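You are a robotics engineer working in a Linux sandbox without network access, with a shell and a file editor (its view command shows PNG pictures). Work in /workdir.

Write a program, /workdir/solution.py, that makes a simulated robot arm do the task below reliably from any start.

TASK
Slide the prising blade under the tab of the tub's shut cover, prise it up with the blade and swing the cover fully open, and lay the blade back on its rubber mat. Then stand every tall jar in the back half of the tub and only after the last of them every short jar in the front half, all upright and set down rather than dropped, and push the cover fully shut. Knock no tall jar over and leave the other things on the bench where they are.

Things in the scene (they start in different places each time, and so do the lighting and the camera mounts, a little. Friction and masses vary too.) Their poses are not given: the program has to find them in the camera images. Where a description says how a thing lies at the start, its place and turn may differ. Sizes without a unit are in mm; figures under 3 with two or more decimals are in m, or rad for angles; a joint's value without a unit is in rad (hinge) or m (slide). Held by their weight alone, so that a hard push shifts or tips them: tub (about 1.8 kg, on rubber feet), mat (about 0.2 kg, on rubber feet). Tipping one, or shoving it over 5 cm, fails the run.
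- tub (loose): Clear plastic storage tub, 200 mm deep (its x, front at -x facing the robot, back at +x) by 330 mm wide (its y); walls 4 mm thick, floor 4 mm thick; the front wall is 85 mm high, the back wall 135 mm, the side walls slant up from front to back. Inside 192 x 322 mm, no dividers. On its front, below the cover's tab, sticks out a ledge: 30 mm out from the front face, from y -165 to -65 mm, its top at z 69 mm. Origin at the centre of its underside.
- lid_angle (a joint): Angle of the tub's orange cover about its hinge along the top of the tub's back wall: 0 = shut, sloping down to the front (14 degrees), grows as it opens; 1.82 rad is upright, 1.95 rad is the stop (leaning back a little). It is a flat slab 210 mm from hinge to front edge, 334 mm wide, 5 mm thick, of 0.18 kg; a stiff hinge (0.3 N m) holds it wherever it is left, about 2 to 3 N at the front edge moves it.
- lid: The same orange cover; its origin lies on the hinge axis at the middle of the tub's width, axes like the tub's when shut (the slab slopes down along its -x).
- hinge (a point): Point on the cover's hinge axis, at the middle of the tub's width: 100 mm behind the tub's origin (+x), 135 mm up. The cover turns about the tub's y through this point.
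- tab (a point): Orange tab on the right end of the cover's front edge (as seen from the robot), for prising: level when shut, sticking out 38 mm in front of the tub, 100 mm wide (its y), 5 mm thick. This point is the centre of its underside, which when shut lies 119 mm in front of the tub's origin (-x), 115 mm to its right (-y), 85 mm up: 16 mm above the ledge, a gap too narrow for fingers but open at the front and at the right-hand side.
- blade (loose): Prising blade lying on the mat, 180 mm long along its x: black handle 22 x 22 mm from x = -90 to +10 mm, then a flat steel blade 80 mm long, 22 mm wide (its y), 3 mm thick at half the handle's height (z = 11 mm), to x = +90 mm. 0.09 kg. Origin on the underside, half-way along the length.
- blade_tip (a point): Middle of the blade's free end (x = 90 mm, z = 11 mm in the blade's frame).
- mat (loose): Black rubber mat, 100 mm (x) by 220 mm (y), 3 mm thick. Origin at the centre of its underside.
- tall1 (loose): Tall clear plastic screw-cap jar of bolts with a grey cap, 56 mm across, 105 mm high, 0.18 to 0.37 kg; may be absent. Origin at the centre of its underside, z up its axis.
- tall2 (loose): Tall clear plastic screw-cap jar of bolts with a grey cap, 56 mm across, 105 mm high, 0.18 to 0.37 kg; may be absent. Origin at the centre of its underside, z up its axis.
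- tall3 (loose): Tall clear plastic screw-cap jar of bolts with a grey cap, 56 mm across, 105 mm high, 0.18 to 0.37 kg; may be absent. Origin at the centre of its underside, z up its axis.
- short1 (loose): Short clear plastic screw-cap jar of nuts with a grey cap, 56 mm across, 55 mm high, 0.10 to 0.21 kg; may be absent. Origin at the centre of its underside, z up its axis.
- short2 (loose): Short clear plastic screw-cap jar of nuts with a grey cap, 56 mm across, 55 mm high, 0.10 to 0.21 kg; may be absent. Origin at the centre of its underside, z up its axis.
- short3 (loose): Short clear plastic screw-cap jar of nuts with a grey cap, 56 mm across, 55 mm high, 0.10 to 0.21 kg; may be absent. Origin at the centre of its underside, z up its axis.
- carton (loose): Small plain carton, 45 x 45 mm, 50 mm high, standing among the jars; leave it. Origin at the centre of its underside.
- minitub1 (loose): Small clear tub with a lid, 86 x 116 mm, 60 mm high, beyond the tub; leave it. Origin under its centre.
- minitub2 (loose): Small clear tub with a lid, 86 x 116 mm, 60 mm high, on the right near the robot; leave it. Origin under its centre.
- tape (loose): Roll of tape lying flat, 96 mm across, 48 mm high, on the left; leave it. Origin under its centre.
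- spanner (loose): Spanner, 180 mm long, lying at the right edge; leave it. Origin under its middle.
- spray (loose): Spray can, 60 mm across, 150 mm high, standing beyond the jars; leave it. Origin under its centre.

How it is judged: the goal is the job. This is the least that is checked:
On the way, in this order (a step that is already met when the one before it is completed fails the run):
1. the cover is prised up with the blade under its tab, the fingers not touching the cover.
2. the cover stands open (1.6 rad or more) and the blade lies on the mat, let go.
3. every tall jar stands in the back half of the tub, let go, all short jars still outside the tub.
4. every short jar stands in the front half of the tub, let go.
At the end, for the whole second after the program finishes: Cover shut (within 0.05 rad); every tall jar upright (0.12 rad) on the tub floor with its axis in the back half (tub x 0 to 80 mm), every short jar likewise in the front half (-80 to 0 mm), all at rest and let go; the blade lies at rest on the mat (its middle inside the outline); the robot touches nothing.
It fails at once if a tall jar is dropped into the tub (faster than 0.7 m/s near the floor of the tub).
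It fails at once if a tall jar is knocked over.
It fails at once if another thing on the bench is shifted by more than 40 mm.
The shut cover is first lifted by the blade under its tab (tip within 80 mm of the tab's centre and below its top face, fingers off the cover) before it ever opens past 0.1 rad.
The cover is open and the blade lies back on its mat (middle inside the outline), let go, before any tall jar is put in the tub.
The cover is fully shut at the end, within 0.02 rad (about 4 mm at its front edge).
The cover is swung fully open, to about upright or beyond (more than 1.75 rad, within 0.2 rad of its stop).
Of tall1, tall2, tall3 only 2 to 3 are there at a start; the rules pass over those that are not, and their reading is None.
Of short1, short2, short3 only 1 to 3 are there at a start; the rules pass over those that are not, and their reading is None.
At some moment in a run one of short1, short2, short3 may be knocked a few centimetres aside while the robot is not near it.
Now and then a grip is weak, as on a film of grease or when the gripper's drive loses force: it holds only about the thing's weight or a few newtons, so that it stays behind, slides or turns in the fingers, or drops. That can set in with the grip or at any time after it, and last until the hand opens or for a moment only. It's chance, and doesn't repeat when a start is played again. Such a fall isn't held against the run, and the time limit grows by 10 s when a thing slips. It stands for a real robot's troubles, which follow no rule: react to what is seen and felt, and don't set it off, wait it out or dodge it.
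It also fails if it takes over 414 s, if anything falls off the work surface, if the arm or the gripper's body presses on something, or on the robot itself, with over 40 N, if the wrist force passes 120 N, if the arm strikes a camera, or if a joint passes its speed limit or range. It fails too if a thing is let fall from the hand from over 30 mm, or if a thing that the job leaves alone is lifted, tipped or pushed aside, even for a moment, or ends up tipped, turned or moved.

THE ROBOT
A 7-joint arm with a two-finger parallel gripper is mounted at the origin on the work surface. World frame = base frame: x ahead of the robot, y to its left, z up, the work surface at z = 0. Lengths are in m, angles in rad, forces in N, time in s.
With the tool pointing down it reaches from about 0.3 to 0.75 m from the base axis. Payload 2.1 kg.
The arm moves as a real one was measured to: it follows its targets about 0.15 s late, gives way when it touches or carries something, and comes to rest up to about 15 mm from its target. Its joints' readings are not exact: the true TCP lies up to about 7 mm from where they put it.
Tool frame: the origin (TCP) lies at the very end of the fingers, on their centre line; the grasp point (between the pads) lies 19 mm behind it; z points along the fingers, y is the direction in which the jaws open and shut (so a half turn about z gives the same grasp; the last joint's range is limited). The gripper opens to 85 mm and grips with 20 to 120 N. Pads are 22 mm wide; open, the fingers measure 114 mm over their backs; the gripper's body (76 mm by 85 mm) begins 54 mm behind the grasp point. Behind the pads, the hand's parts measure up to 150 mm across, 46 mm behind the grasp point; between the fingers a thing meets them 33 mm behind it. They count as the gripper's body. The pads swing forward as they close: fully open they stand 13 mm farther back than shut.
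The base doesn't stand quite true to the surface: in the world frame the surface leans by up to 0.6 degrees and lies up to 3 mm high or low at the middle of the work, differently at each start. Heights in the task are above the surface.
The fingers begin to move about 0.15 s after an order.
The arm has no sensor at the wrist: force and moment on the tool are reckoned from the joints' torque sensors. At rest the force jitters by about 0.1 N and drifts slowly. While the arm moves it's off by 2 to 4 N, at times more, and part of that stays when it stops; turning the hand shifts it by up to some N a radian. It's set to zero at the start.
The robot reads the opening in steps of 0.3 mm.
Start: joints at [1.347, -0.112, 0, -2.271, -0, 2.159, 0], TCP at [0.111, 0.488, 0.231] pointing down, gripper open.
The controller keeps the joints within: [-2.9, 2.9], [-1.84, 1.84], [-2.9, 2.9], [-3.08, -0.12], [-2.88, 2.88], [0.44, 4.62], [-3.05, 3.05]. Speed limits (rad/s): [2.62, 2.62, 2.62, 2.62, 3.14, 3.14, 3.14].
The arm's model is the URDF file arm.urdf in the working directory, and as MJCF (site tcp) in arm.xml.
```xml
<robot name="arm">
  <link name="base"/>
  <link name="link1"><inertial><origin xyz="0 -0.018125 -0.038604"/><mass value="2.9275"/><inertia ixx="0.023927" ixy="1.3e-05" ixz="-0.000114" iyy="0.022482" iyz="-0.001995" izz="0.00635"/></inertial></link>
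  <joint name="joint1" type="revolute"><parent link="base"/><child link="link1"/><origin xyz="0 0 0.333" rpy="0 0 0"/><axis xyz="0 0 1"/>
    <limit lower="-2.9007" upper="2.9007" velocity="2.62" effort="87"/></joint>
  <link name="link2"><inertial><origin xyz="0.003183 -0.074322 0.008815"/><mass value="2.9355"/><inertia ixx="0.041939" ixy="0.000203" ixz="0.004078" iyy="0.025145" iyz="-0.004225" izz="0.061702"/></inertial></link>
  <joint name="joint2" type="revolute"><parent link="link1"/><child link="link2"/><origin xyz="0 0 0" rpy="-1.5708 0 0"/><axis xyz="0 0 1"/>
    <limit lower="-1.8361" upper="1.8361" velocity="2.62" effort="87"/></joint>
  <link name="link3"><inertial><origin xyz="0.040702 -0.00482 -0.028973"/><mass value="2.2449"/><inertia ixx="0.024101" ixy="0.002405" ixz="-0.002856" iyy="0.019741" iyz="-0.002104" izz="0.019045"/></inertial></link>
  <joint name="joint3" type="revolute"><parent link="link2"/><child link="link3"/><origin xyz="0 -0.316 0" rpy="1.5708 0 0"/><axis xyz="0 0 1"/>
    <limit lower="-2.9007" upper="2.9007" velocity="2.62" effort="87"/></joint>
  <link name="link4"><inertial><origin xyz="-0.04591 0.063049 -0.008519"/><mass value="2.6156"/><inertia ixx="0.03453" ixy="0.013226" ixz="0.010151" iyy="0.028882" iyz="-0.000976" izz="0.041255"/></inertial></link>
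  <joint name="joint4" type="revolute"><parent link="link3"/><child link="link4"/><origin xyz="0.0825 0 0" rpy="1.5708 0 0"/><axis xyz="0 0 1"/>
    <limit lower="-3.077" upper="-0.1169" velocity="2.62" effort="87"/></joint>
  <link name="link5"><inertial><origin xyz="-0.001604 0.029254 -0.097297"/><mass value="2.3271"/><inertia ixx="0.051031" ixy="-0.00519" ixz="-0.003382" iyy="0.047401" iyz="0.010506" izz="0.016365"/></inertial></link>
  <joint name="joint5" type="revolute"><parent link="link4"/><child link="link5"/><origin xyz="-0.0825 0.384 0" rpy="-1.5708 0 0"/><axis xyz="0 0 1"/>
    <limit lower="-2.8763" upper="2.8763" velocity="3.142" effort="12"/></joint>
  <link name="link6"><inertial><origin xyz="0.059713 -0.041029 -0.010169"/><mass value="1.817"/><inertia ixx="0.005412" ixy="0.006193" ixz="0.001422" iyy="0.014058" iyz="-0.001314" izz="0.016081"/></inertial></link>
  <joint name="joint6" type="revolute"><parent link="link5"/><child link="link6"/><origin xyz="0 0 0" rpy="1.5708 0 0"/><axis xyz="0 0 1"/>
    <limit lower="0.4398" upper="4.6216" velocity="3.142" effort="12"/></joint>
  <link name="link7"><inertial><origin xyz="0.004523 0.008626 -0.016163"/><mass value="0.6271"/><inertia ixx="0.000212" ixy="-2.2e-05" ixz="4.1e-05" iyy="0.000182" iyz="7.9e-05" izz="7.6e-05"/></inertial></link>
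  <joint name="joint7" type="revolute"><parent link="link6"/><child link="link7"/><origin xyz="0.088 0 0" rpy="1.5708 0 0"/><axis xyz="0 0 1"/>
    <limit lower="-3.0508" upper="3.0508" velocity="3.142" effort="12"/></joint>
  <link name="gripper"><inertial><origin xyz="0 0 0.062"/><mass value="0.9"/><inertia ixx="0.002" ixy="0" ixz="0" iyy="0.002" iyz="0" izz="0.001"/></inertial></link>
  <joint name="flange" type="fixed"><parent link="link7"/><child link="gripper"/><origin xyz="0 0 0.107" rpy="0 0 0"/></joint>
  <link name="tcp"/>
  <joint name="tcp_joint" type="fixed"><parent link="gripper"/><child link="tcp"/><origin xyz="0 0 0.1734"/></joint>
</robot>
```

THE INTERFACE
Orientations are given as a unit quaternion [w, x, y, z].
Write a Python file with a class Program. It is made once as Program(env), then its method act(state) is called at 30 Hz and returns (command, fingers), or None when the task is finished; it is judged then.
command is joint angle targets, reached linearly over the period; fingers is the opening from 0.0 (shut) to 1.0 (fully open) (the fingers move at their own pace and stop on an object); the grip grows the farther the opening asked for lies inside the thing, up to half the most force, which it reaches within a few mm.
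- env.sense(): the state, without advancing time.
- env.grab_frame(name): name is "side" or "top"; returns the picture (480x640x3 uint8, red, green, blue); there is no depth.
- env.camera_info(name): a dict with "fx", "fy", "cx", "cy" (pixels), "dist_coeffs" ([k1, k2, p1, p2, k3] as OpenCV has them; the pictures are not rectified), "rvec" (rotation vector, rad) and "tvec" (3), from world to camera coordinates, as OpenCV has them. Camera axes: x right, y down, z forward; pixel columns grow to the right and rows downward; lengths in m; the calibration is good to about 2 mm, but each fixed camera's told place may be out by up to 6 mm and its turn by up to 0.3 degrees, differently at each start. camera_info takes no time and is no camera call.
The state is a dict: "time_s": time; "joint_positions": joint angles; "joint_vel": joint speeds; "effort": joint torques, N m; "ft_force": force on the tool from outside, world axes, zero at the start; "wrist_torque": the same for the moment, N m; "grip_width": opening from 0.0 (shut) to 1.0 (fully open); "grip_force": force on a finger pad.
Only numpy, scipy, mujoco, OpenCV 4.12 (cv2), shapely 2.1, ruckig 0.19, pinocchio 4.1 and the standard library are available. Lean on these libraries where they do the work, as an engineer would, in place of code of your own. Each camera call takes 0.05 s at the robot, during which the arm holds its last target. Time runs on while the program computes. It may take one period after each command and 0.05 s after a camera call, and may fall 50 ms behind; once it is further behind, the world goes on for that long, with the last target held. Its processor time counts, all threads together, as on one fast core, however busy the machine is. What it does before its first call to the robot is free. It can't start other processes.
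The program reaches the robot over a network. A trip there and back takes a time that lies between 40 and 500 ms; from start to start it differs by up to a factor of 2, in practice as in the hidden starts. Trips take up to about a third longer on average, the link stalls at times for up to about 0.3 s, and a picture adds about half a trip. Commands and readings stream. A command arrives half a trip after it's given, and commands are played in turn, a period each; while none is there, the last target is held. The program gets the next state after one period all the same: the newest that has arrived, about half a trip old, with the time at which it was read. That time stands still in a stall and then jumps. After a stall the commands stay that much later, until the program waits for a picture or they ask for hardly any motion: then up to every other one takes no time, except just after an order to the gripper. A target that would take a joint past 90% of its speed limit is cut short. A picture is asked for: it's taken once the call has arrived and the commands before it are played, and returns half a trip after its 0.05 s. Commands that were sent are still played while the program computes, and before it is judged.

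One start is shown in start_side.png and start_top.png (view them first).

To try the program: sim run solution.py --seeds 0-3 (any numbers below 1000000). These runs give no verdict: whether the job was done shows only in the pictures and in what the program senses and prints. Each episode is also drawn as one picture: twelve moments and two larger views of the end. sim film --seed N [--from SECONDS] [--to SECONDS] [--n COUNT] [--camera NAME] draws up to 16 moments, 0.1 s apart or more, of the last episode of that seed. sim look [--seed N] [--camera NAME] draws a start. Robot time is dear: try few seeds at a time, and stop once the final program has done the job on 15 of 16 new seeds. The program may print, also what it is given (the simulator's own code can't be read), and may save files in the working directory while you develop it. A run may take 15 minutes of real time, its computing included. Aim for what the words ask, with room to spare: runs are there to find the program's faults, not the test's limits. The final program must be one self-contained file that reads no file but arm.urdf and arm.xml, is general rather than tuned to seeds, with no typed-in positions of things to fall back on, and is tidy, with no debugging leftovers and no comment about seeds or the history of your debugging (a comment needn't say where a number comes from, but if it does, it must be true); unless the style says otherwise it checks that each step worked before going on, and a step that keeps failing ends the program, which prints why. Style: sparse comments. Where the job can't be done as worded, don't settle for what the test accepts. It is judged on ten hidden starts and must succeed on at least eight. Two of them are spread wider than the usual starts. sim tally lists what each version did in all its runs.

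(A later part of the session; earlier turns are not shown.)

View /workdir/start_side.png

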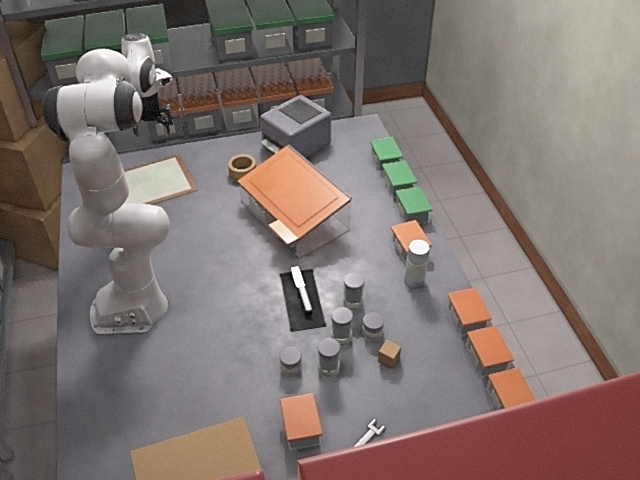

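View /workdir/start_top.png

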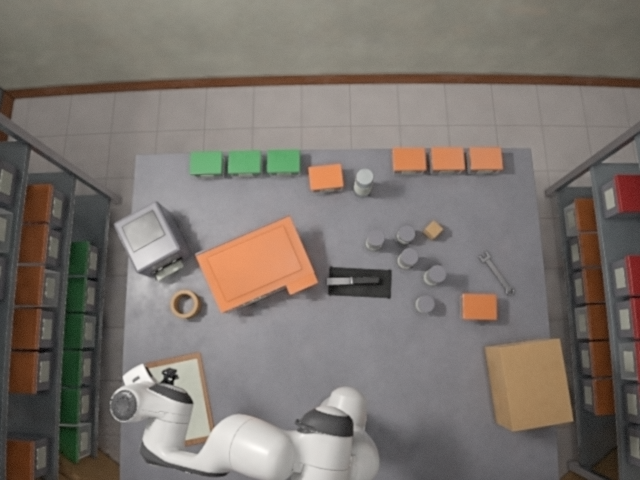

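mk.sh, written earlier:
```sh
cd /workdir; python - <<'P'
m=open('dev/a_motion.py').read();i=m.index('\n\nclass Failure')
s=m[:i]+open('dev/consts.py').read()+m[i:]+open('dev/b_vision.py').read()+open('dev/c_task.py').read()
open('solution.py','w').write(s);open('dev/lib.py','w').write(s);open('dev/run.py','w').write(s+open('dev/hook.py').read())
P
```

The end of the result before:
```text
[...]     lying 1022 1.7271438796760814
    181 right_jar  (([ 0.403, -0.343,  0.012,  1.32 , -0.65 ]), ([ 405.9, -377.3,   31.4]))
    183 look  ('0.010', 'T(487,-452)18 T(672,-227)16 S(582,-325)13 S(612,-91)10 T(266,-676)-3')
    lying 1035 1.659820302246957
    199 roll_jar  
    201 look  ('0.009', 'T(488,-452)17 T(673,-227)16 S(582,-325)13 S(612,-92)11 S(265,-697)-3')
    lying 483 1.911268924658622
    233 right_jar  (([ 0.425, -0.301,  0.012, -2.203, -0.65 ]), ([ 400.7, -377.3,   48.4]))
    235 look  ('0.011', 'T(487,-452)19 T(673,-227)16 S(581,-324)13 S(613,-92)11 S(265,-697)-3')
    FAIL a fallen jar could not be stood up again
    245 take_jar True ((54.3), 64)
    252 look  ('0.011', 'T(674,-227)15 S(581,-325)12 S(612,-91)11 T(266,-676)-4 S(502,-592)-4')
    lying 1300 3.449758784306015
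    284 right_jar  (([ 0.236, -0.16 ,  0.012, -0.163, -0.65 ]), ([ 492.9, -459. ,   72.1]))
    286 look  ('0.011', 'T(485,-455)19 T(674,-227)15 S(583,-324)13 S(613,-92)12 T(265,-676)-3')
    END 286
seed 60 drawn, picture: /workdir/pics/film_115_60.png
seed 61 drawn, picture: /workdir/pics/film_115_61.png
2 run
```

```bash
cd /workdir && python dev/z.py 60 .5 -.42 0 34 131; cp /tmp/Z.png /tmp/Z1.png; python dev/z.py 60 .53 -.12 49 66 148 207; cp /tmp/Z.png /tmp/Z2.png;  python dev/z.py 61 .39 -.25 109 142 162 235
```

View /tmp/Z1.png

View /tmp/Z2.png

View /tmp/Z.png

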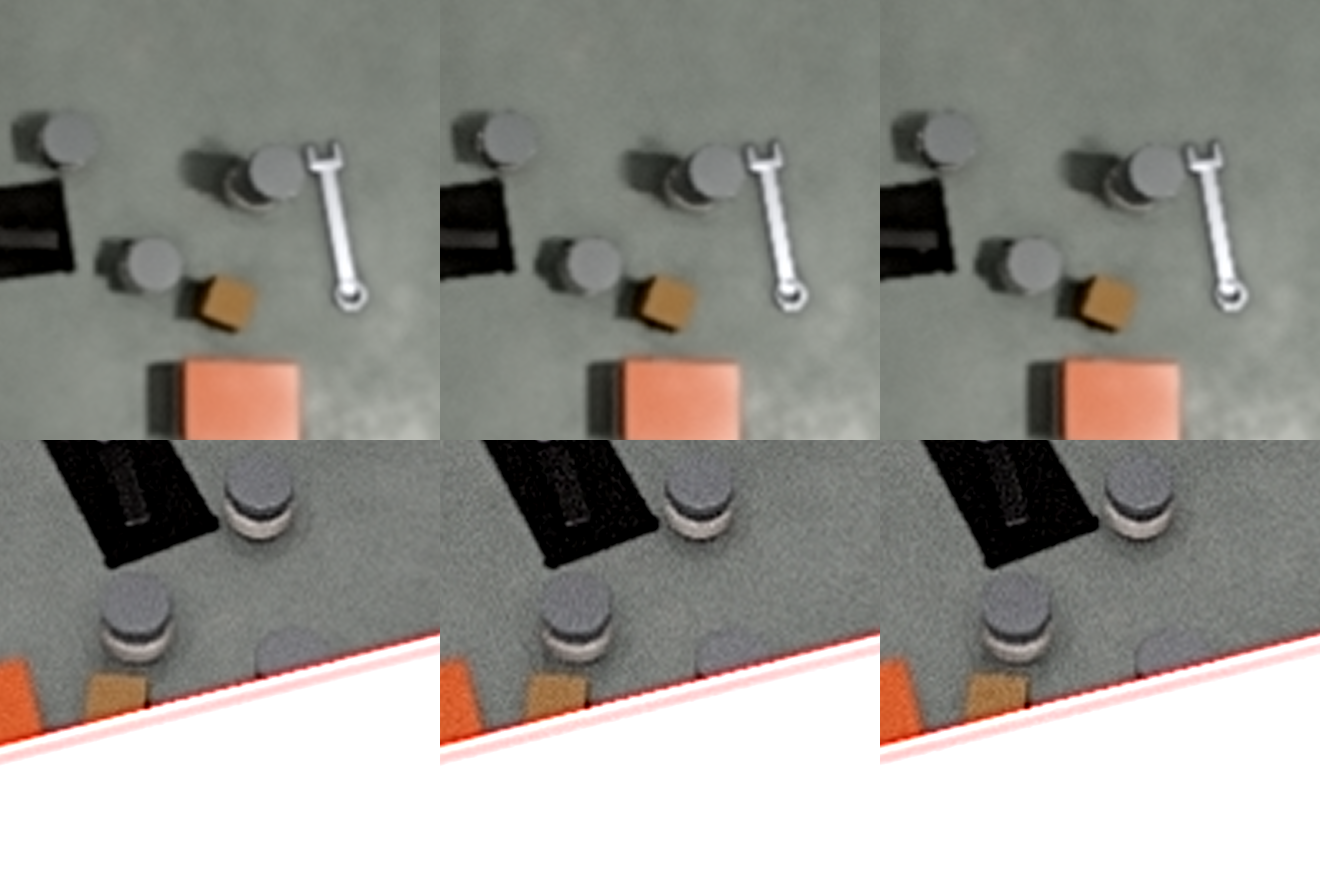

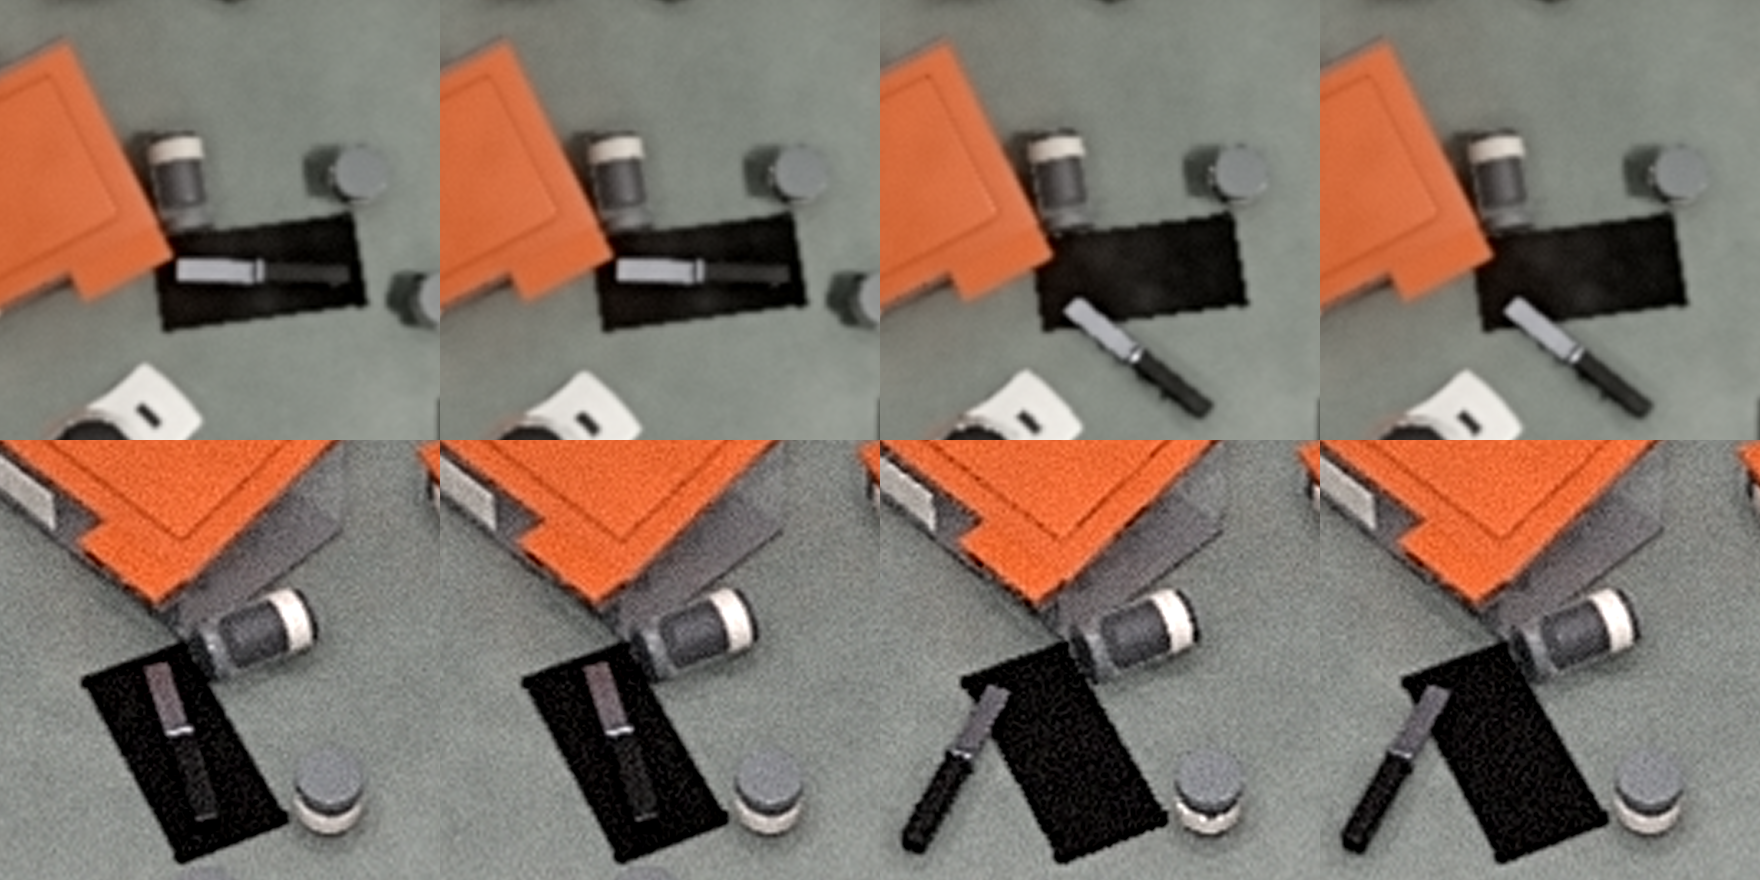

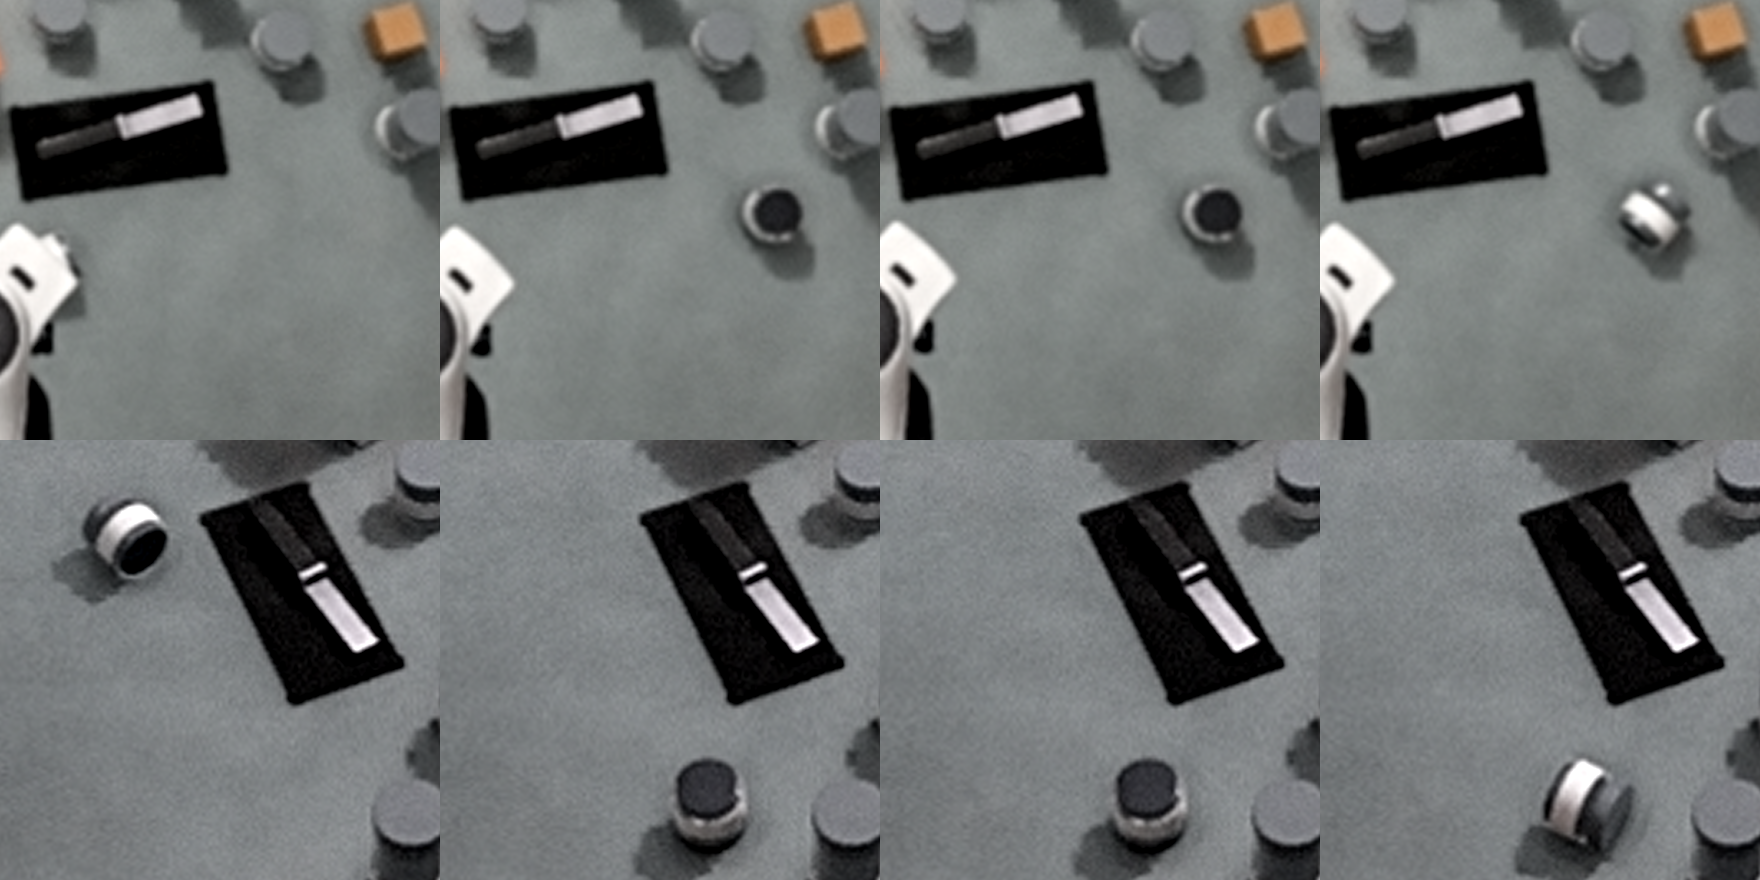

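```bash
cd /workdir && sim film --seed 60 --from 58 --to 66 --n 9 --camera side; python dev/lp.py 60:56:66; cat > dev/n4.py <<'P'
from n2 import *
R=[];Tt=[]
for name,F,tr in (g[0] for g in G for _ in [0] if g):
  for k in(0,1):
    for b,f in zip(*F[k]):
        d=min(np.linalg.norm((b-p)[:2]) for p,c in tr)
        if d>.06 and np.hypot(*b[:2])<.785 and f[0]>.3:R.append((name,k,b[:2].round(2),round(f[0],2)))
for r in sorted(R,key=lambda r:-r[3])[:40]:print(*r)
P
python dev/n4.py
```

```text
picture: /workdir/pics/part_2_60.png
s14 1 [ 0.75 -0.14] 1.09
s15 1 [ 0.77 -0.09] 1.08
s67 1 [ 0.75 -0.09] 1.07
s71 1 [0.67 0.  ] 1.07
s63 1 [ 0.75 -0.07] 1.06
s11 1 [ 0.75 -0.15] 1.04
s33 1 [ 0.75 -0.14] 1.04
s81 1 [ 0.76 -0.12] 1.04
s24 1 [ 0.75 -0.12] 1.03
s18 1 [ 0.76 -0.08] 1.01
s70 1 [ 0.76 -0.17] 1.0
s53 1 [ 0.76 -0.15] 0.99
s71 0 [0.69 0.  ] 0.99
s40 1 [ 0.78 -0.1 ] 0.98
s63 0 [ 0.77 -0.07] 0.98
s67 0 [ 0.77 -0.09] 0.98
r51_111 1 [ 0.76 -0.1 ] 0.98
s14 0 [ 0.77 -0.14] 0.97
s81 0 [ 0.77 -0.12] 0.96
s11 0 [ 0.76 -0.15] 0.95
s24 0 [ 0.77 -0.12] 0.95
s33 0 [ 0.77 -0.14] 0.94
s76 1 [ 0.77 -0.1 ] 0.94
r51_111 0 [ 0.78 -0.1 ] 0.86
s53 0 [ 0.35 -0.25] 0.47
s53 1 [ 0.35 -0.24] 0.47
s27 1 [ 0.41 -0.26] 0.46
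s53 0 [ 0.56 -0.13] 0.46
s53 1 [ 0.3  -0.38] 0.46
s27 0 [ 0.41 -0.27] 0.45
s80 0 [ 0.64 -0.13] 0.45
s54 0 [ 0.73 -0.24] 0.43
s80 1 [ 0.63 -0.12] 0.43
s26 0 [ 0.63 -0.44] 0.42
r59_79 1 [0.19 0.07] 0.41
s53 1 [ 0.55 -0.13] 0.4
r59_79 0 [0.19 0.07] 0.4
s25 1 [ 0.54 -0.18] 0.38
r9_108 0 [0.46 0.53] 0.38
r9_108 1 [0.45 0.51] 0.38
```

View /workdir/pics/part_2_60.png

View /tmp/T.png

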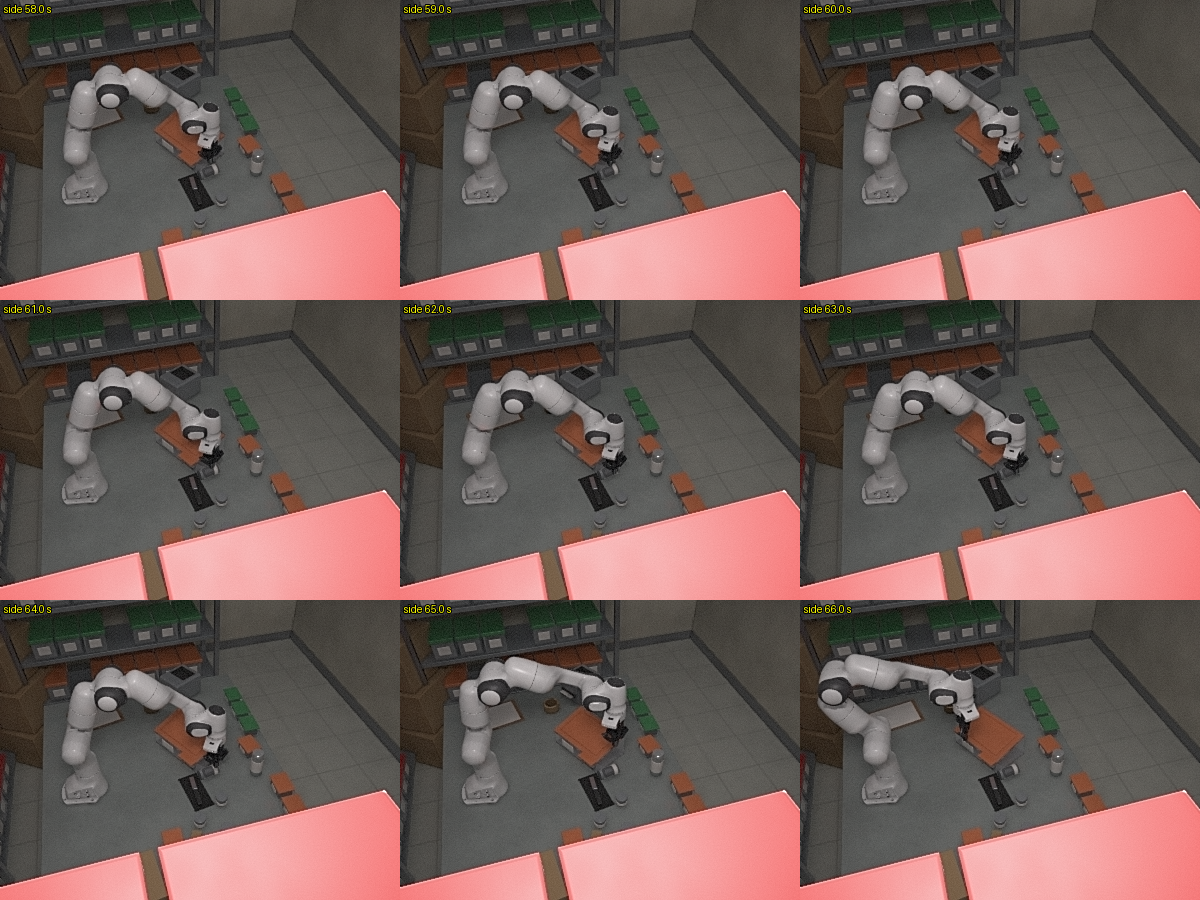

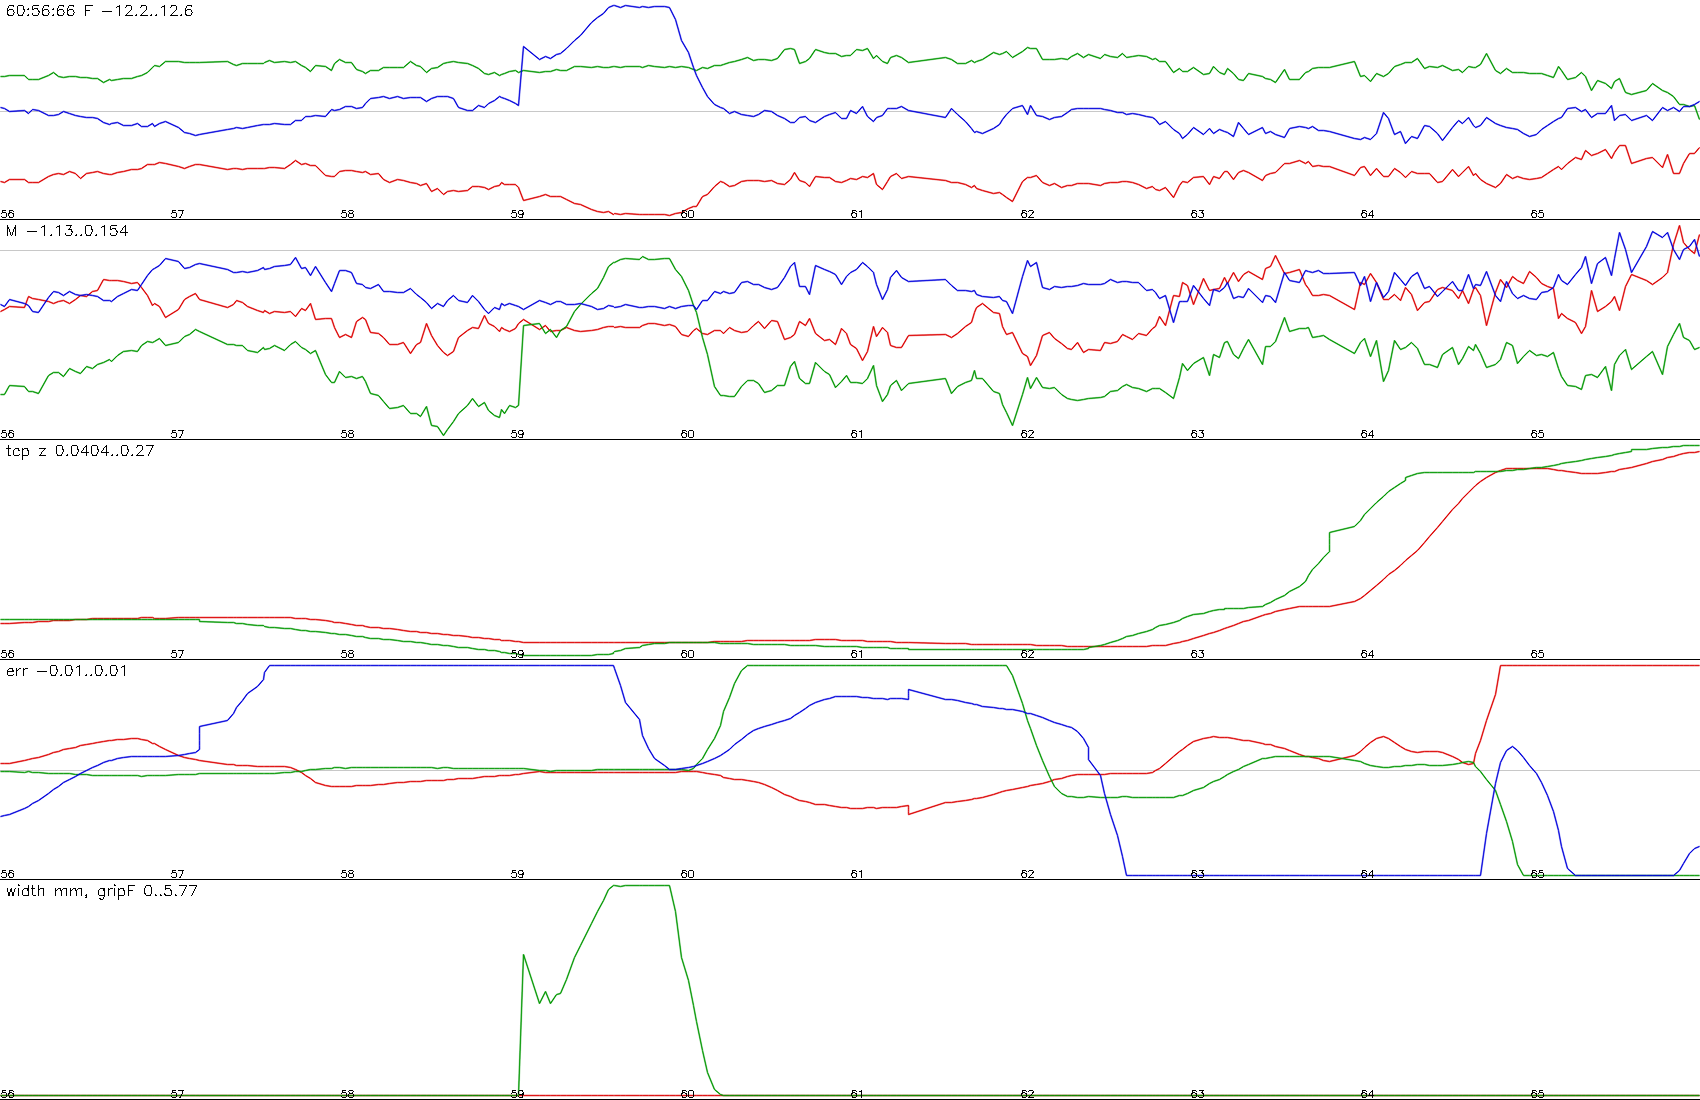

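```bash
cd /workdir && python - <<'P'
t=open('dev/n1.py').read()
t=t.replace("if s==58 or","if (s==60 and i>0) or (s==61 and i>0) or s==58 or").replace("if s==59 else [])","if s==59 else [])+([('T','',np.array([.542,-.465]),5)] if s==60 else [])").replace("'/tmp/o_58-59']","'/tmp/o_58-59','/tmp/o_c60']")
open('dev/n1.py','w').write(t)
P
cp /tmp/o_60-61 /tmp/o_c60; cp data/run60.pkl data/keep60.pkl; export OMP_NUM_THREADS=1; python dev/n1.py > /dev/null; cat > dev/n5.py <<'P'
from n2 import *
def dat(groups):
    X=[];Y=[];I=[]
    for name,F,tr in (g for gs in groups for g in gs if g[0][-1]!='w'):
      for k in(0,1):
        for b,f in zip(*F[k]):
            d=[np.linalg.norm((b-p)[:2]) for p,c in tr];i=np.argmin(d)
            if np.hypot(*b[:2])>.785 or f[0]>.8:continue
            if d[i]<.003 and tr[i][1]==k:X.append(f[:10]);Y.append(1);I.append((name,k,b[:2].round(2)))
            elif d[i]>.054:X.append(f[:10]);Y.append(0);I.append((name,k,b[:2].round(2)))
    return np.array(X),np.array(Y),I
R=[];Pp=[]
for fold in range(4):
    X,Y,_=dat([g for i,g in enumerate(G) if i%4!=fold]);w=train(X,Y,np.ones(len(Y)),.02);X,Y,I=dat(G[fold::4]);v=X@w
    R+=[(a,i) for a,y,i in zip(v,Y,I) if not y];Pp+=[(a,i) for a,y,i in zip(v,Y,I) if y]
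print(w);print([(round(a,1),*i) for a,i in sorted(R,key=lambda r:-r[0])[:14]]);print(np.percentile([a for a,_ in Pp],[5,10,25,50]));print([(round(a,1),*i) for a,i in Pp if i[0][:3] in('r60','s16')])
P
python dev/n5.py; sed -i "s/in('s62','s78','r59')/in('s62','s78','r59','r60','s16')/" dev/n2.py; python dev/n2.py
```

```text
[ 32.37 -10.93  -0.86  -1.02  -0.49  -8.03   6.35 -18.09 -15.56   2.11]
[(np.float64(4.0), 's17', 0, array([0.42, 0.54])), (np.float64(3.7), 's69', 0, array([0.34, 0.49])), (np.float64(1.7), 's53', 0, array([ 0.47, -0.55])), (np.float64(1.4), 'r3_234', 1, array([ 0.56, -0.27])), (np.float64(1.3), 's40', 0, array([ 0.49, -0.07])), (np.float64(1.1), 's53', 0, array([ 0.56, -0.13])), (np.float64(1.0), 's40', 1, array([ 0.48, -0.07])), (np.float64(0.7), 's48', 1, array([ 0.26, -0.73])), (np.float64(0.6), 's48', 1, array([ 0.26, -0.73])), (np.float64(0.5), 's17', 1, array([0.42, 0.52])), (np.float64(0.4), 'r6_191', 0, array([ 0.27, -0.11])), (np.float64(0.3), 's55', 1, array([ 0.26, -0.6 ])), (np.float64(0.3), 'r50_249', 0, array([0.54, 0.33])), (np.float64(0.2), 'r50_249', 0, array([0.54, 0.33]))]
[1.01 2.94 5.71 8.94]
[(np.float64(9.1), 's16', 0, array([ 0.47, -0.24])), (np.float64(13.2), 's16', 0, array([ 0.63, -0.17])), (np.float64(9.0), 's16', 0, array([ 0.47, -0.24])), (np.float64(13.3), 's16', 0, array([ 0.63, -0.17])), (np.float64(11.9), 's16', 1, array([ 0.45, -0.4 ])), (np.float64(11.6), 's16', 1, array([ 0.52, -0.34])), (np.float64(11.0), 's16', 1, array([ 0.29, -0.32])), (np.float64(11.6), 's16', 1, array([ 0.52, -0.34])), (np.float64(11.2), 's16', 1, array([ 0.29, -0.32])), (np.float64(18.3), 'r60_34', 0, array([ 0.45, -0.35])), (np.float64(1.9), 'r60_34', 0, array([ 0.58, -0.27])), (np.float64(12.1), 'r60_34', 1, array([ 0.54, -0.46])), (np.float64(5.3), 'r60_34', 1, array([ 0.7 , -0.06]))]
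r60_34 WRONG 0 [ 0.55 -0.48  0.05] -3.4 0.3
r7_229 extra 0 [0.48 0.39 0.06] 2.0 18.8
r51_111 weak 1 [ 0.49 -0.51  0.1 ] 1.6 10.1
r51_111 extra 1 [ 0.34 -0.49  0.1 ] 1.3 15.3
r57_99 extra 1 [ 0.43 -0.56  0.1 ] -0.9 9.7
r57_149 extra 1 [ 0.43 -0.56  0.1 ] -0.4 9.9
s62 weak 0 [ 0.68 -0.18  0.05] 2.0 19.9
s62 weak 0 [ 0.55 -0.32  0.05] 1.5 16.2
s62 weak 1 [ 0.45 -0.28  0.1 ] 1.1 11.5
s78 weak 1 [ 0.69 -0.11  0.1 ] 0.6 14.1
s82w weak 0 [ 0.37 -0.46  0.05] -1.2 6.0
s27w weak 0 [ 0.32 -0.4   0.05] -2.2 1.5
r53_114 weak 0 [ 0.42 -0.42  0.06] 1.2 5.0
[[[ 12.12  -5.02  -1.44  -2.57   3.5   -9.08   4.12  -7.95 -11.16   4.98  -3.01  -0.53   3.45   1.39   1.98   3.33   5.97   2.93]
  [  3.9   -3.89   4.56   2.27  -1.2   -0.49  -1.18  -4.34  -1.49   6.65  -3.66   3.3    1.03   0.93  -1.17   1.86   1.5    0.58]]

 [[  8.    -8.34   2.97   1.74  -5.5   -5.16   1.17  -6.29  -6.6    4.58  -3.67   2.34   0.96   1.98   3.25   1.26   7.53   2.1 ]
  [  5.11  -3.75   3.38   4.85  -0.42  -2.14  -0.88  -1.39  -1.91   2.73  -5.93   4.54  -0.45   2.98   3.79   0.64   0.73  -0.13]]]
s27w weak 0 [ 0.32 -0.4   0.05] -1.3 3.2
r7_229 extra 0 [0.48 0.39 0.06] 0.1 18.5
r51_111 extra 1 [ 0.34 -0.49  0.1 ] 0.1 15.1
r57_149 extra 1 [ 0.43 -0.56  0.1 ] -1.0 10.4
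```

```bash
cd /workdir && cat >> dev/n5.py <<'P'
X,Y,_=dat(G);w=np.round(train(X,Y,np.ones(len(Y)),.02),1)+0.0;np.save('data/Wc.npy',w);print(w)
P
python dev/n5.py | tail -1; python dev/setw.py; python - <<'P'
import numpy as np
def rep(a,b,n=1):
    global t
    assert t.count(a)>=1,a
    t=t.replace(a,b)
t=open('dev/consts.py').read()
rep("SURE, LIKELY","# The same for any cap at all, from the top picture's cues about the cap alone.\nCAP_WEIGHTS = %s\nSURE, LIKELY"%[float(x) for x in np.load('data/Wc.npy')])
open('dev/consts.py','w').write(t)
t=open('dev/b_vision.py').read()
i=t.index("        guesses += [Jar(");j=t.index("def lying_likeness")
t=t[:i]+'''        plain_cap = np.minimum(cues[:, :len(CAP_WEIGHTS)] @ CAP_WEIGHTS - 5, SURE - 1)
        for cap, odds, least in zip(caps, cues @ np.ravel(weights), plain_cap):
            jar = Jar(cap - height * UP, height, max(odds, least + 0.01 * odds))
            bonus = sum(hint.score for hint in hints if hint.matches(jar))
            jar.score += bonus
            guesses.append((jar, odds + bonus))
    jars = []
    for jar, odds in sorted(guesses, key=lambda guess: -guess[0].score):
        taken = [other.base for other in jars] + [spray] * (spray is not None)
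        if jar.score > -4 and np.hypot(*jar.base[:2]) < REACH and all(np.linalg.norm(jar.base - p) > 0.054 for p in taken):
            rivals = [o for other, o in guesses if other.height != jar.height and np.linalg.norm(other.base - jar.base) < 0.04]
            jar.lead = odds - max(rivals, default=-20)
            jars.append(jar)
    return jars


'''+t[j:]
i=t.index("    def tone(z):");j=t.index("def find_lying_jar")
t=t[:i]+'''    def brighter(*curves):
        first, second = sample(view.log[..., 1], view.camera.project(world(*curves))).mean(axis=2).T
        return np.tanh(4 * (first - second))

    label, contents, foot = (arc(z * UP, JAR_RADIUS, -0.6, 0.6, 4) for z in (0.022, 0.5 * height + 0.012, 0.005))
    sides = [np.linspace([0, y, 0.005], [0, y, height - 0.005], 6) for y in (-0.027, 0.027)]
    rings = [arc(z * UP, JAR_RADIUS, -1, 1, 6) for z in (0.012, 0.032, height - 0.012, height)]
    facing = np.clip(3 * (view.camera.centre - centres) @ axis / np.linalg.norm(view.camera.centre - centres, axis=1), -1, 1)
    foot_core, cap_core = (brighter(*(arc(z * UP, r, count=9) for r in (0.025, 0.012))) for z in (0, height))
    return (view.alignment(world(*sides)).mean(axis=(1, 2)) + view.alignment(world(*rings)).mean(axis=(1, 2))
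            + 0.25 * (brighter(label, contents) + brighter(label, foot))
            + 0.5 * (facing.clip(0) * foot_core + facing.clip(None, 0) * cap_core.clip(0)))


'''+t[j:]
rep("score > 1.5 else","score > 2.2 else")
open('dev/b_vision.py','w').write(t)
t=open('dev/c_task.py').read()
i=t.index("        if len(seen) < self.counts[height]:\n            raise");j=t.index("    def load(")
t=t[:i]+'''        missing = len(seen) < self.counts[height]
        for jar in self.jars:
            if height == TALL and len(seen) < 3 and jar.height == SHORT and jar.score > LIKELY and jar.lead < (12 if missing else 6):
                jar.base = self.top.camera.slide(jar.base + SHORT * UP, self.floor + TALL) - TALL * UP
                jar.height, jar.score = TALL, 0
                return jar
        if missing:
            raise Failure("a jar is no longer to be seen")
        return None

'''+t[j:]
rep('''            yield from robot.line(robot.hand + np.r_[0.06 * away - 0.008 * UP, 0, 0], 0.04, robot.felt(15))
''','''            yield from robot.line(raised(robot.hand, robot.hand[2] - 0.009), 0.03)
            yield from robot.line(robot.hand + np.r_[0.07 * away, 0, 0], 0.035, robot.felt(20))
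''')
rep("top = lying[:3] + JAR_RADIUS * UP - 0.008 * away","top = lying[:3] + JAR_RADIUS * UP - 0.012 * away")
open('dev/c_task.py','w').write(t)
P
sh dev/mk.sh; export OMP_NUM_THREADS=1;  python dev/ly.py 58:81:100:T 59:79:99:T 59:119:139:T 59:199:219:T 60:34:49:T 61:36:53:T 61:91:109:S 61:91:235:S 61:91:142:S 60:131:148:S 53:114:146:T  53:243:273:S; python dev/k2.py | sort -n | grep -E "\)-?[0-2]/" | cut -c1-170
```

View /tmp/T.png

```text
[ 32.6 -11.7  -1.1  -0.4  -0.4  -6.7   7.  -19.9 -15.9   2.2]
53 True True T(544,-242)18/32 T(630,-327)17/26 S(413,-259)13/20 S(626,-134)9/18 T(507,-512)7/7 S(353,-398)4/6 S(467,-555)-2/-0
63 True True T(630,-312)20/32 T(448,-413)17/34 S(564,-413)16/25 S(396,-492)12/15 T(388,-214)11/31 S(276,-684)-2/11 S(710,188)-3/5
70 True True T(531,-387)14/18 S(644,-229)12/25 S(400,-495)7/17 T(666,-98)6/22 S(341,-423)4/14 S(423,615)-1/12
84 True True T(693,-182)16/25 T(627,-297)15/23 T(503,-503)14/26 S(333,-390)13/23 S(543,-405)9/14 S(482,-564)-2/8 T(420,595)-3/8
Traceback (most recent call last):
  File "/workdir/dev/ly.py", line 8, in <module>
    top,side=V('top',t),V('side',t);t1=time.time();f=find_lying_jar(top,side,V('top',t0),D['floor'],h);print(a,f,time.time()-t1)
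                                                     ~~~~~~~~~~~~~~^^^^^^^^^^^^^^^^^^^^^^^^^^^^^^^^^^^
TypeError: find_lying_jar() missing 1 required positional argument: 'standing'
```

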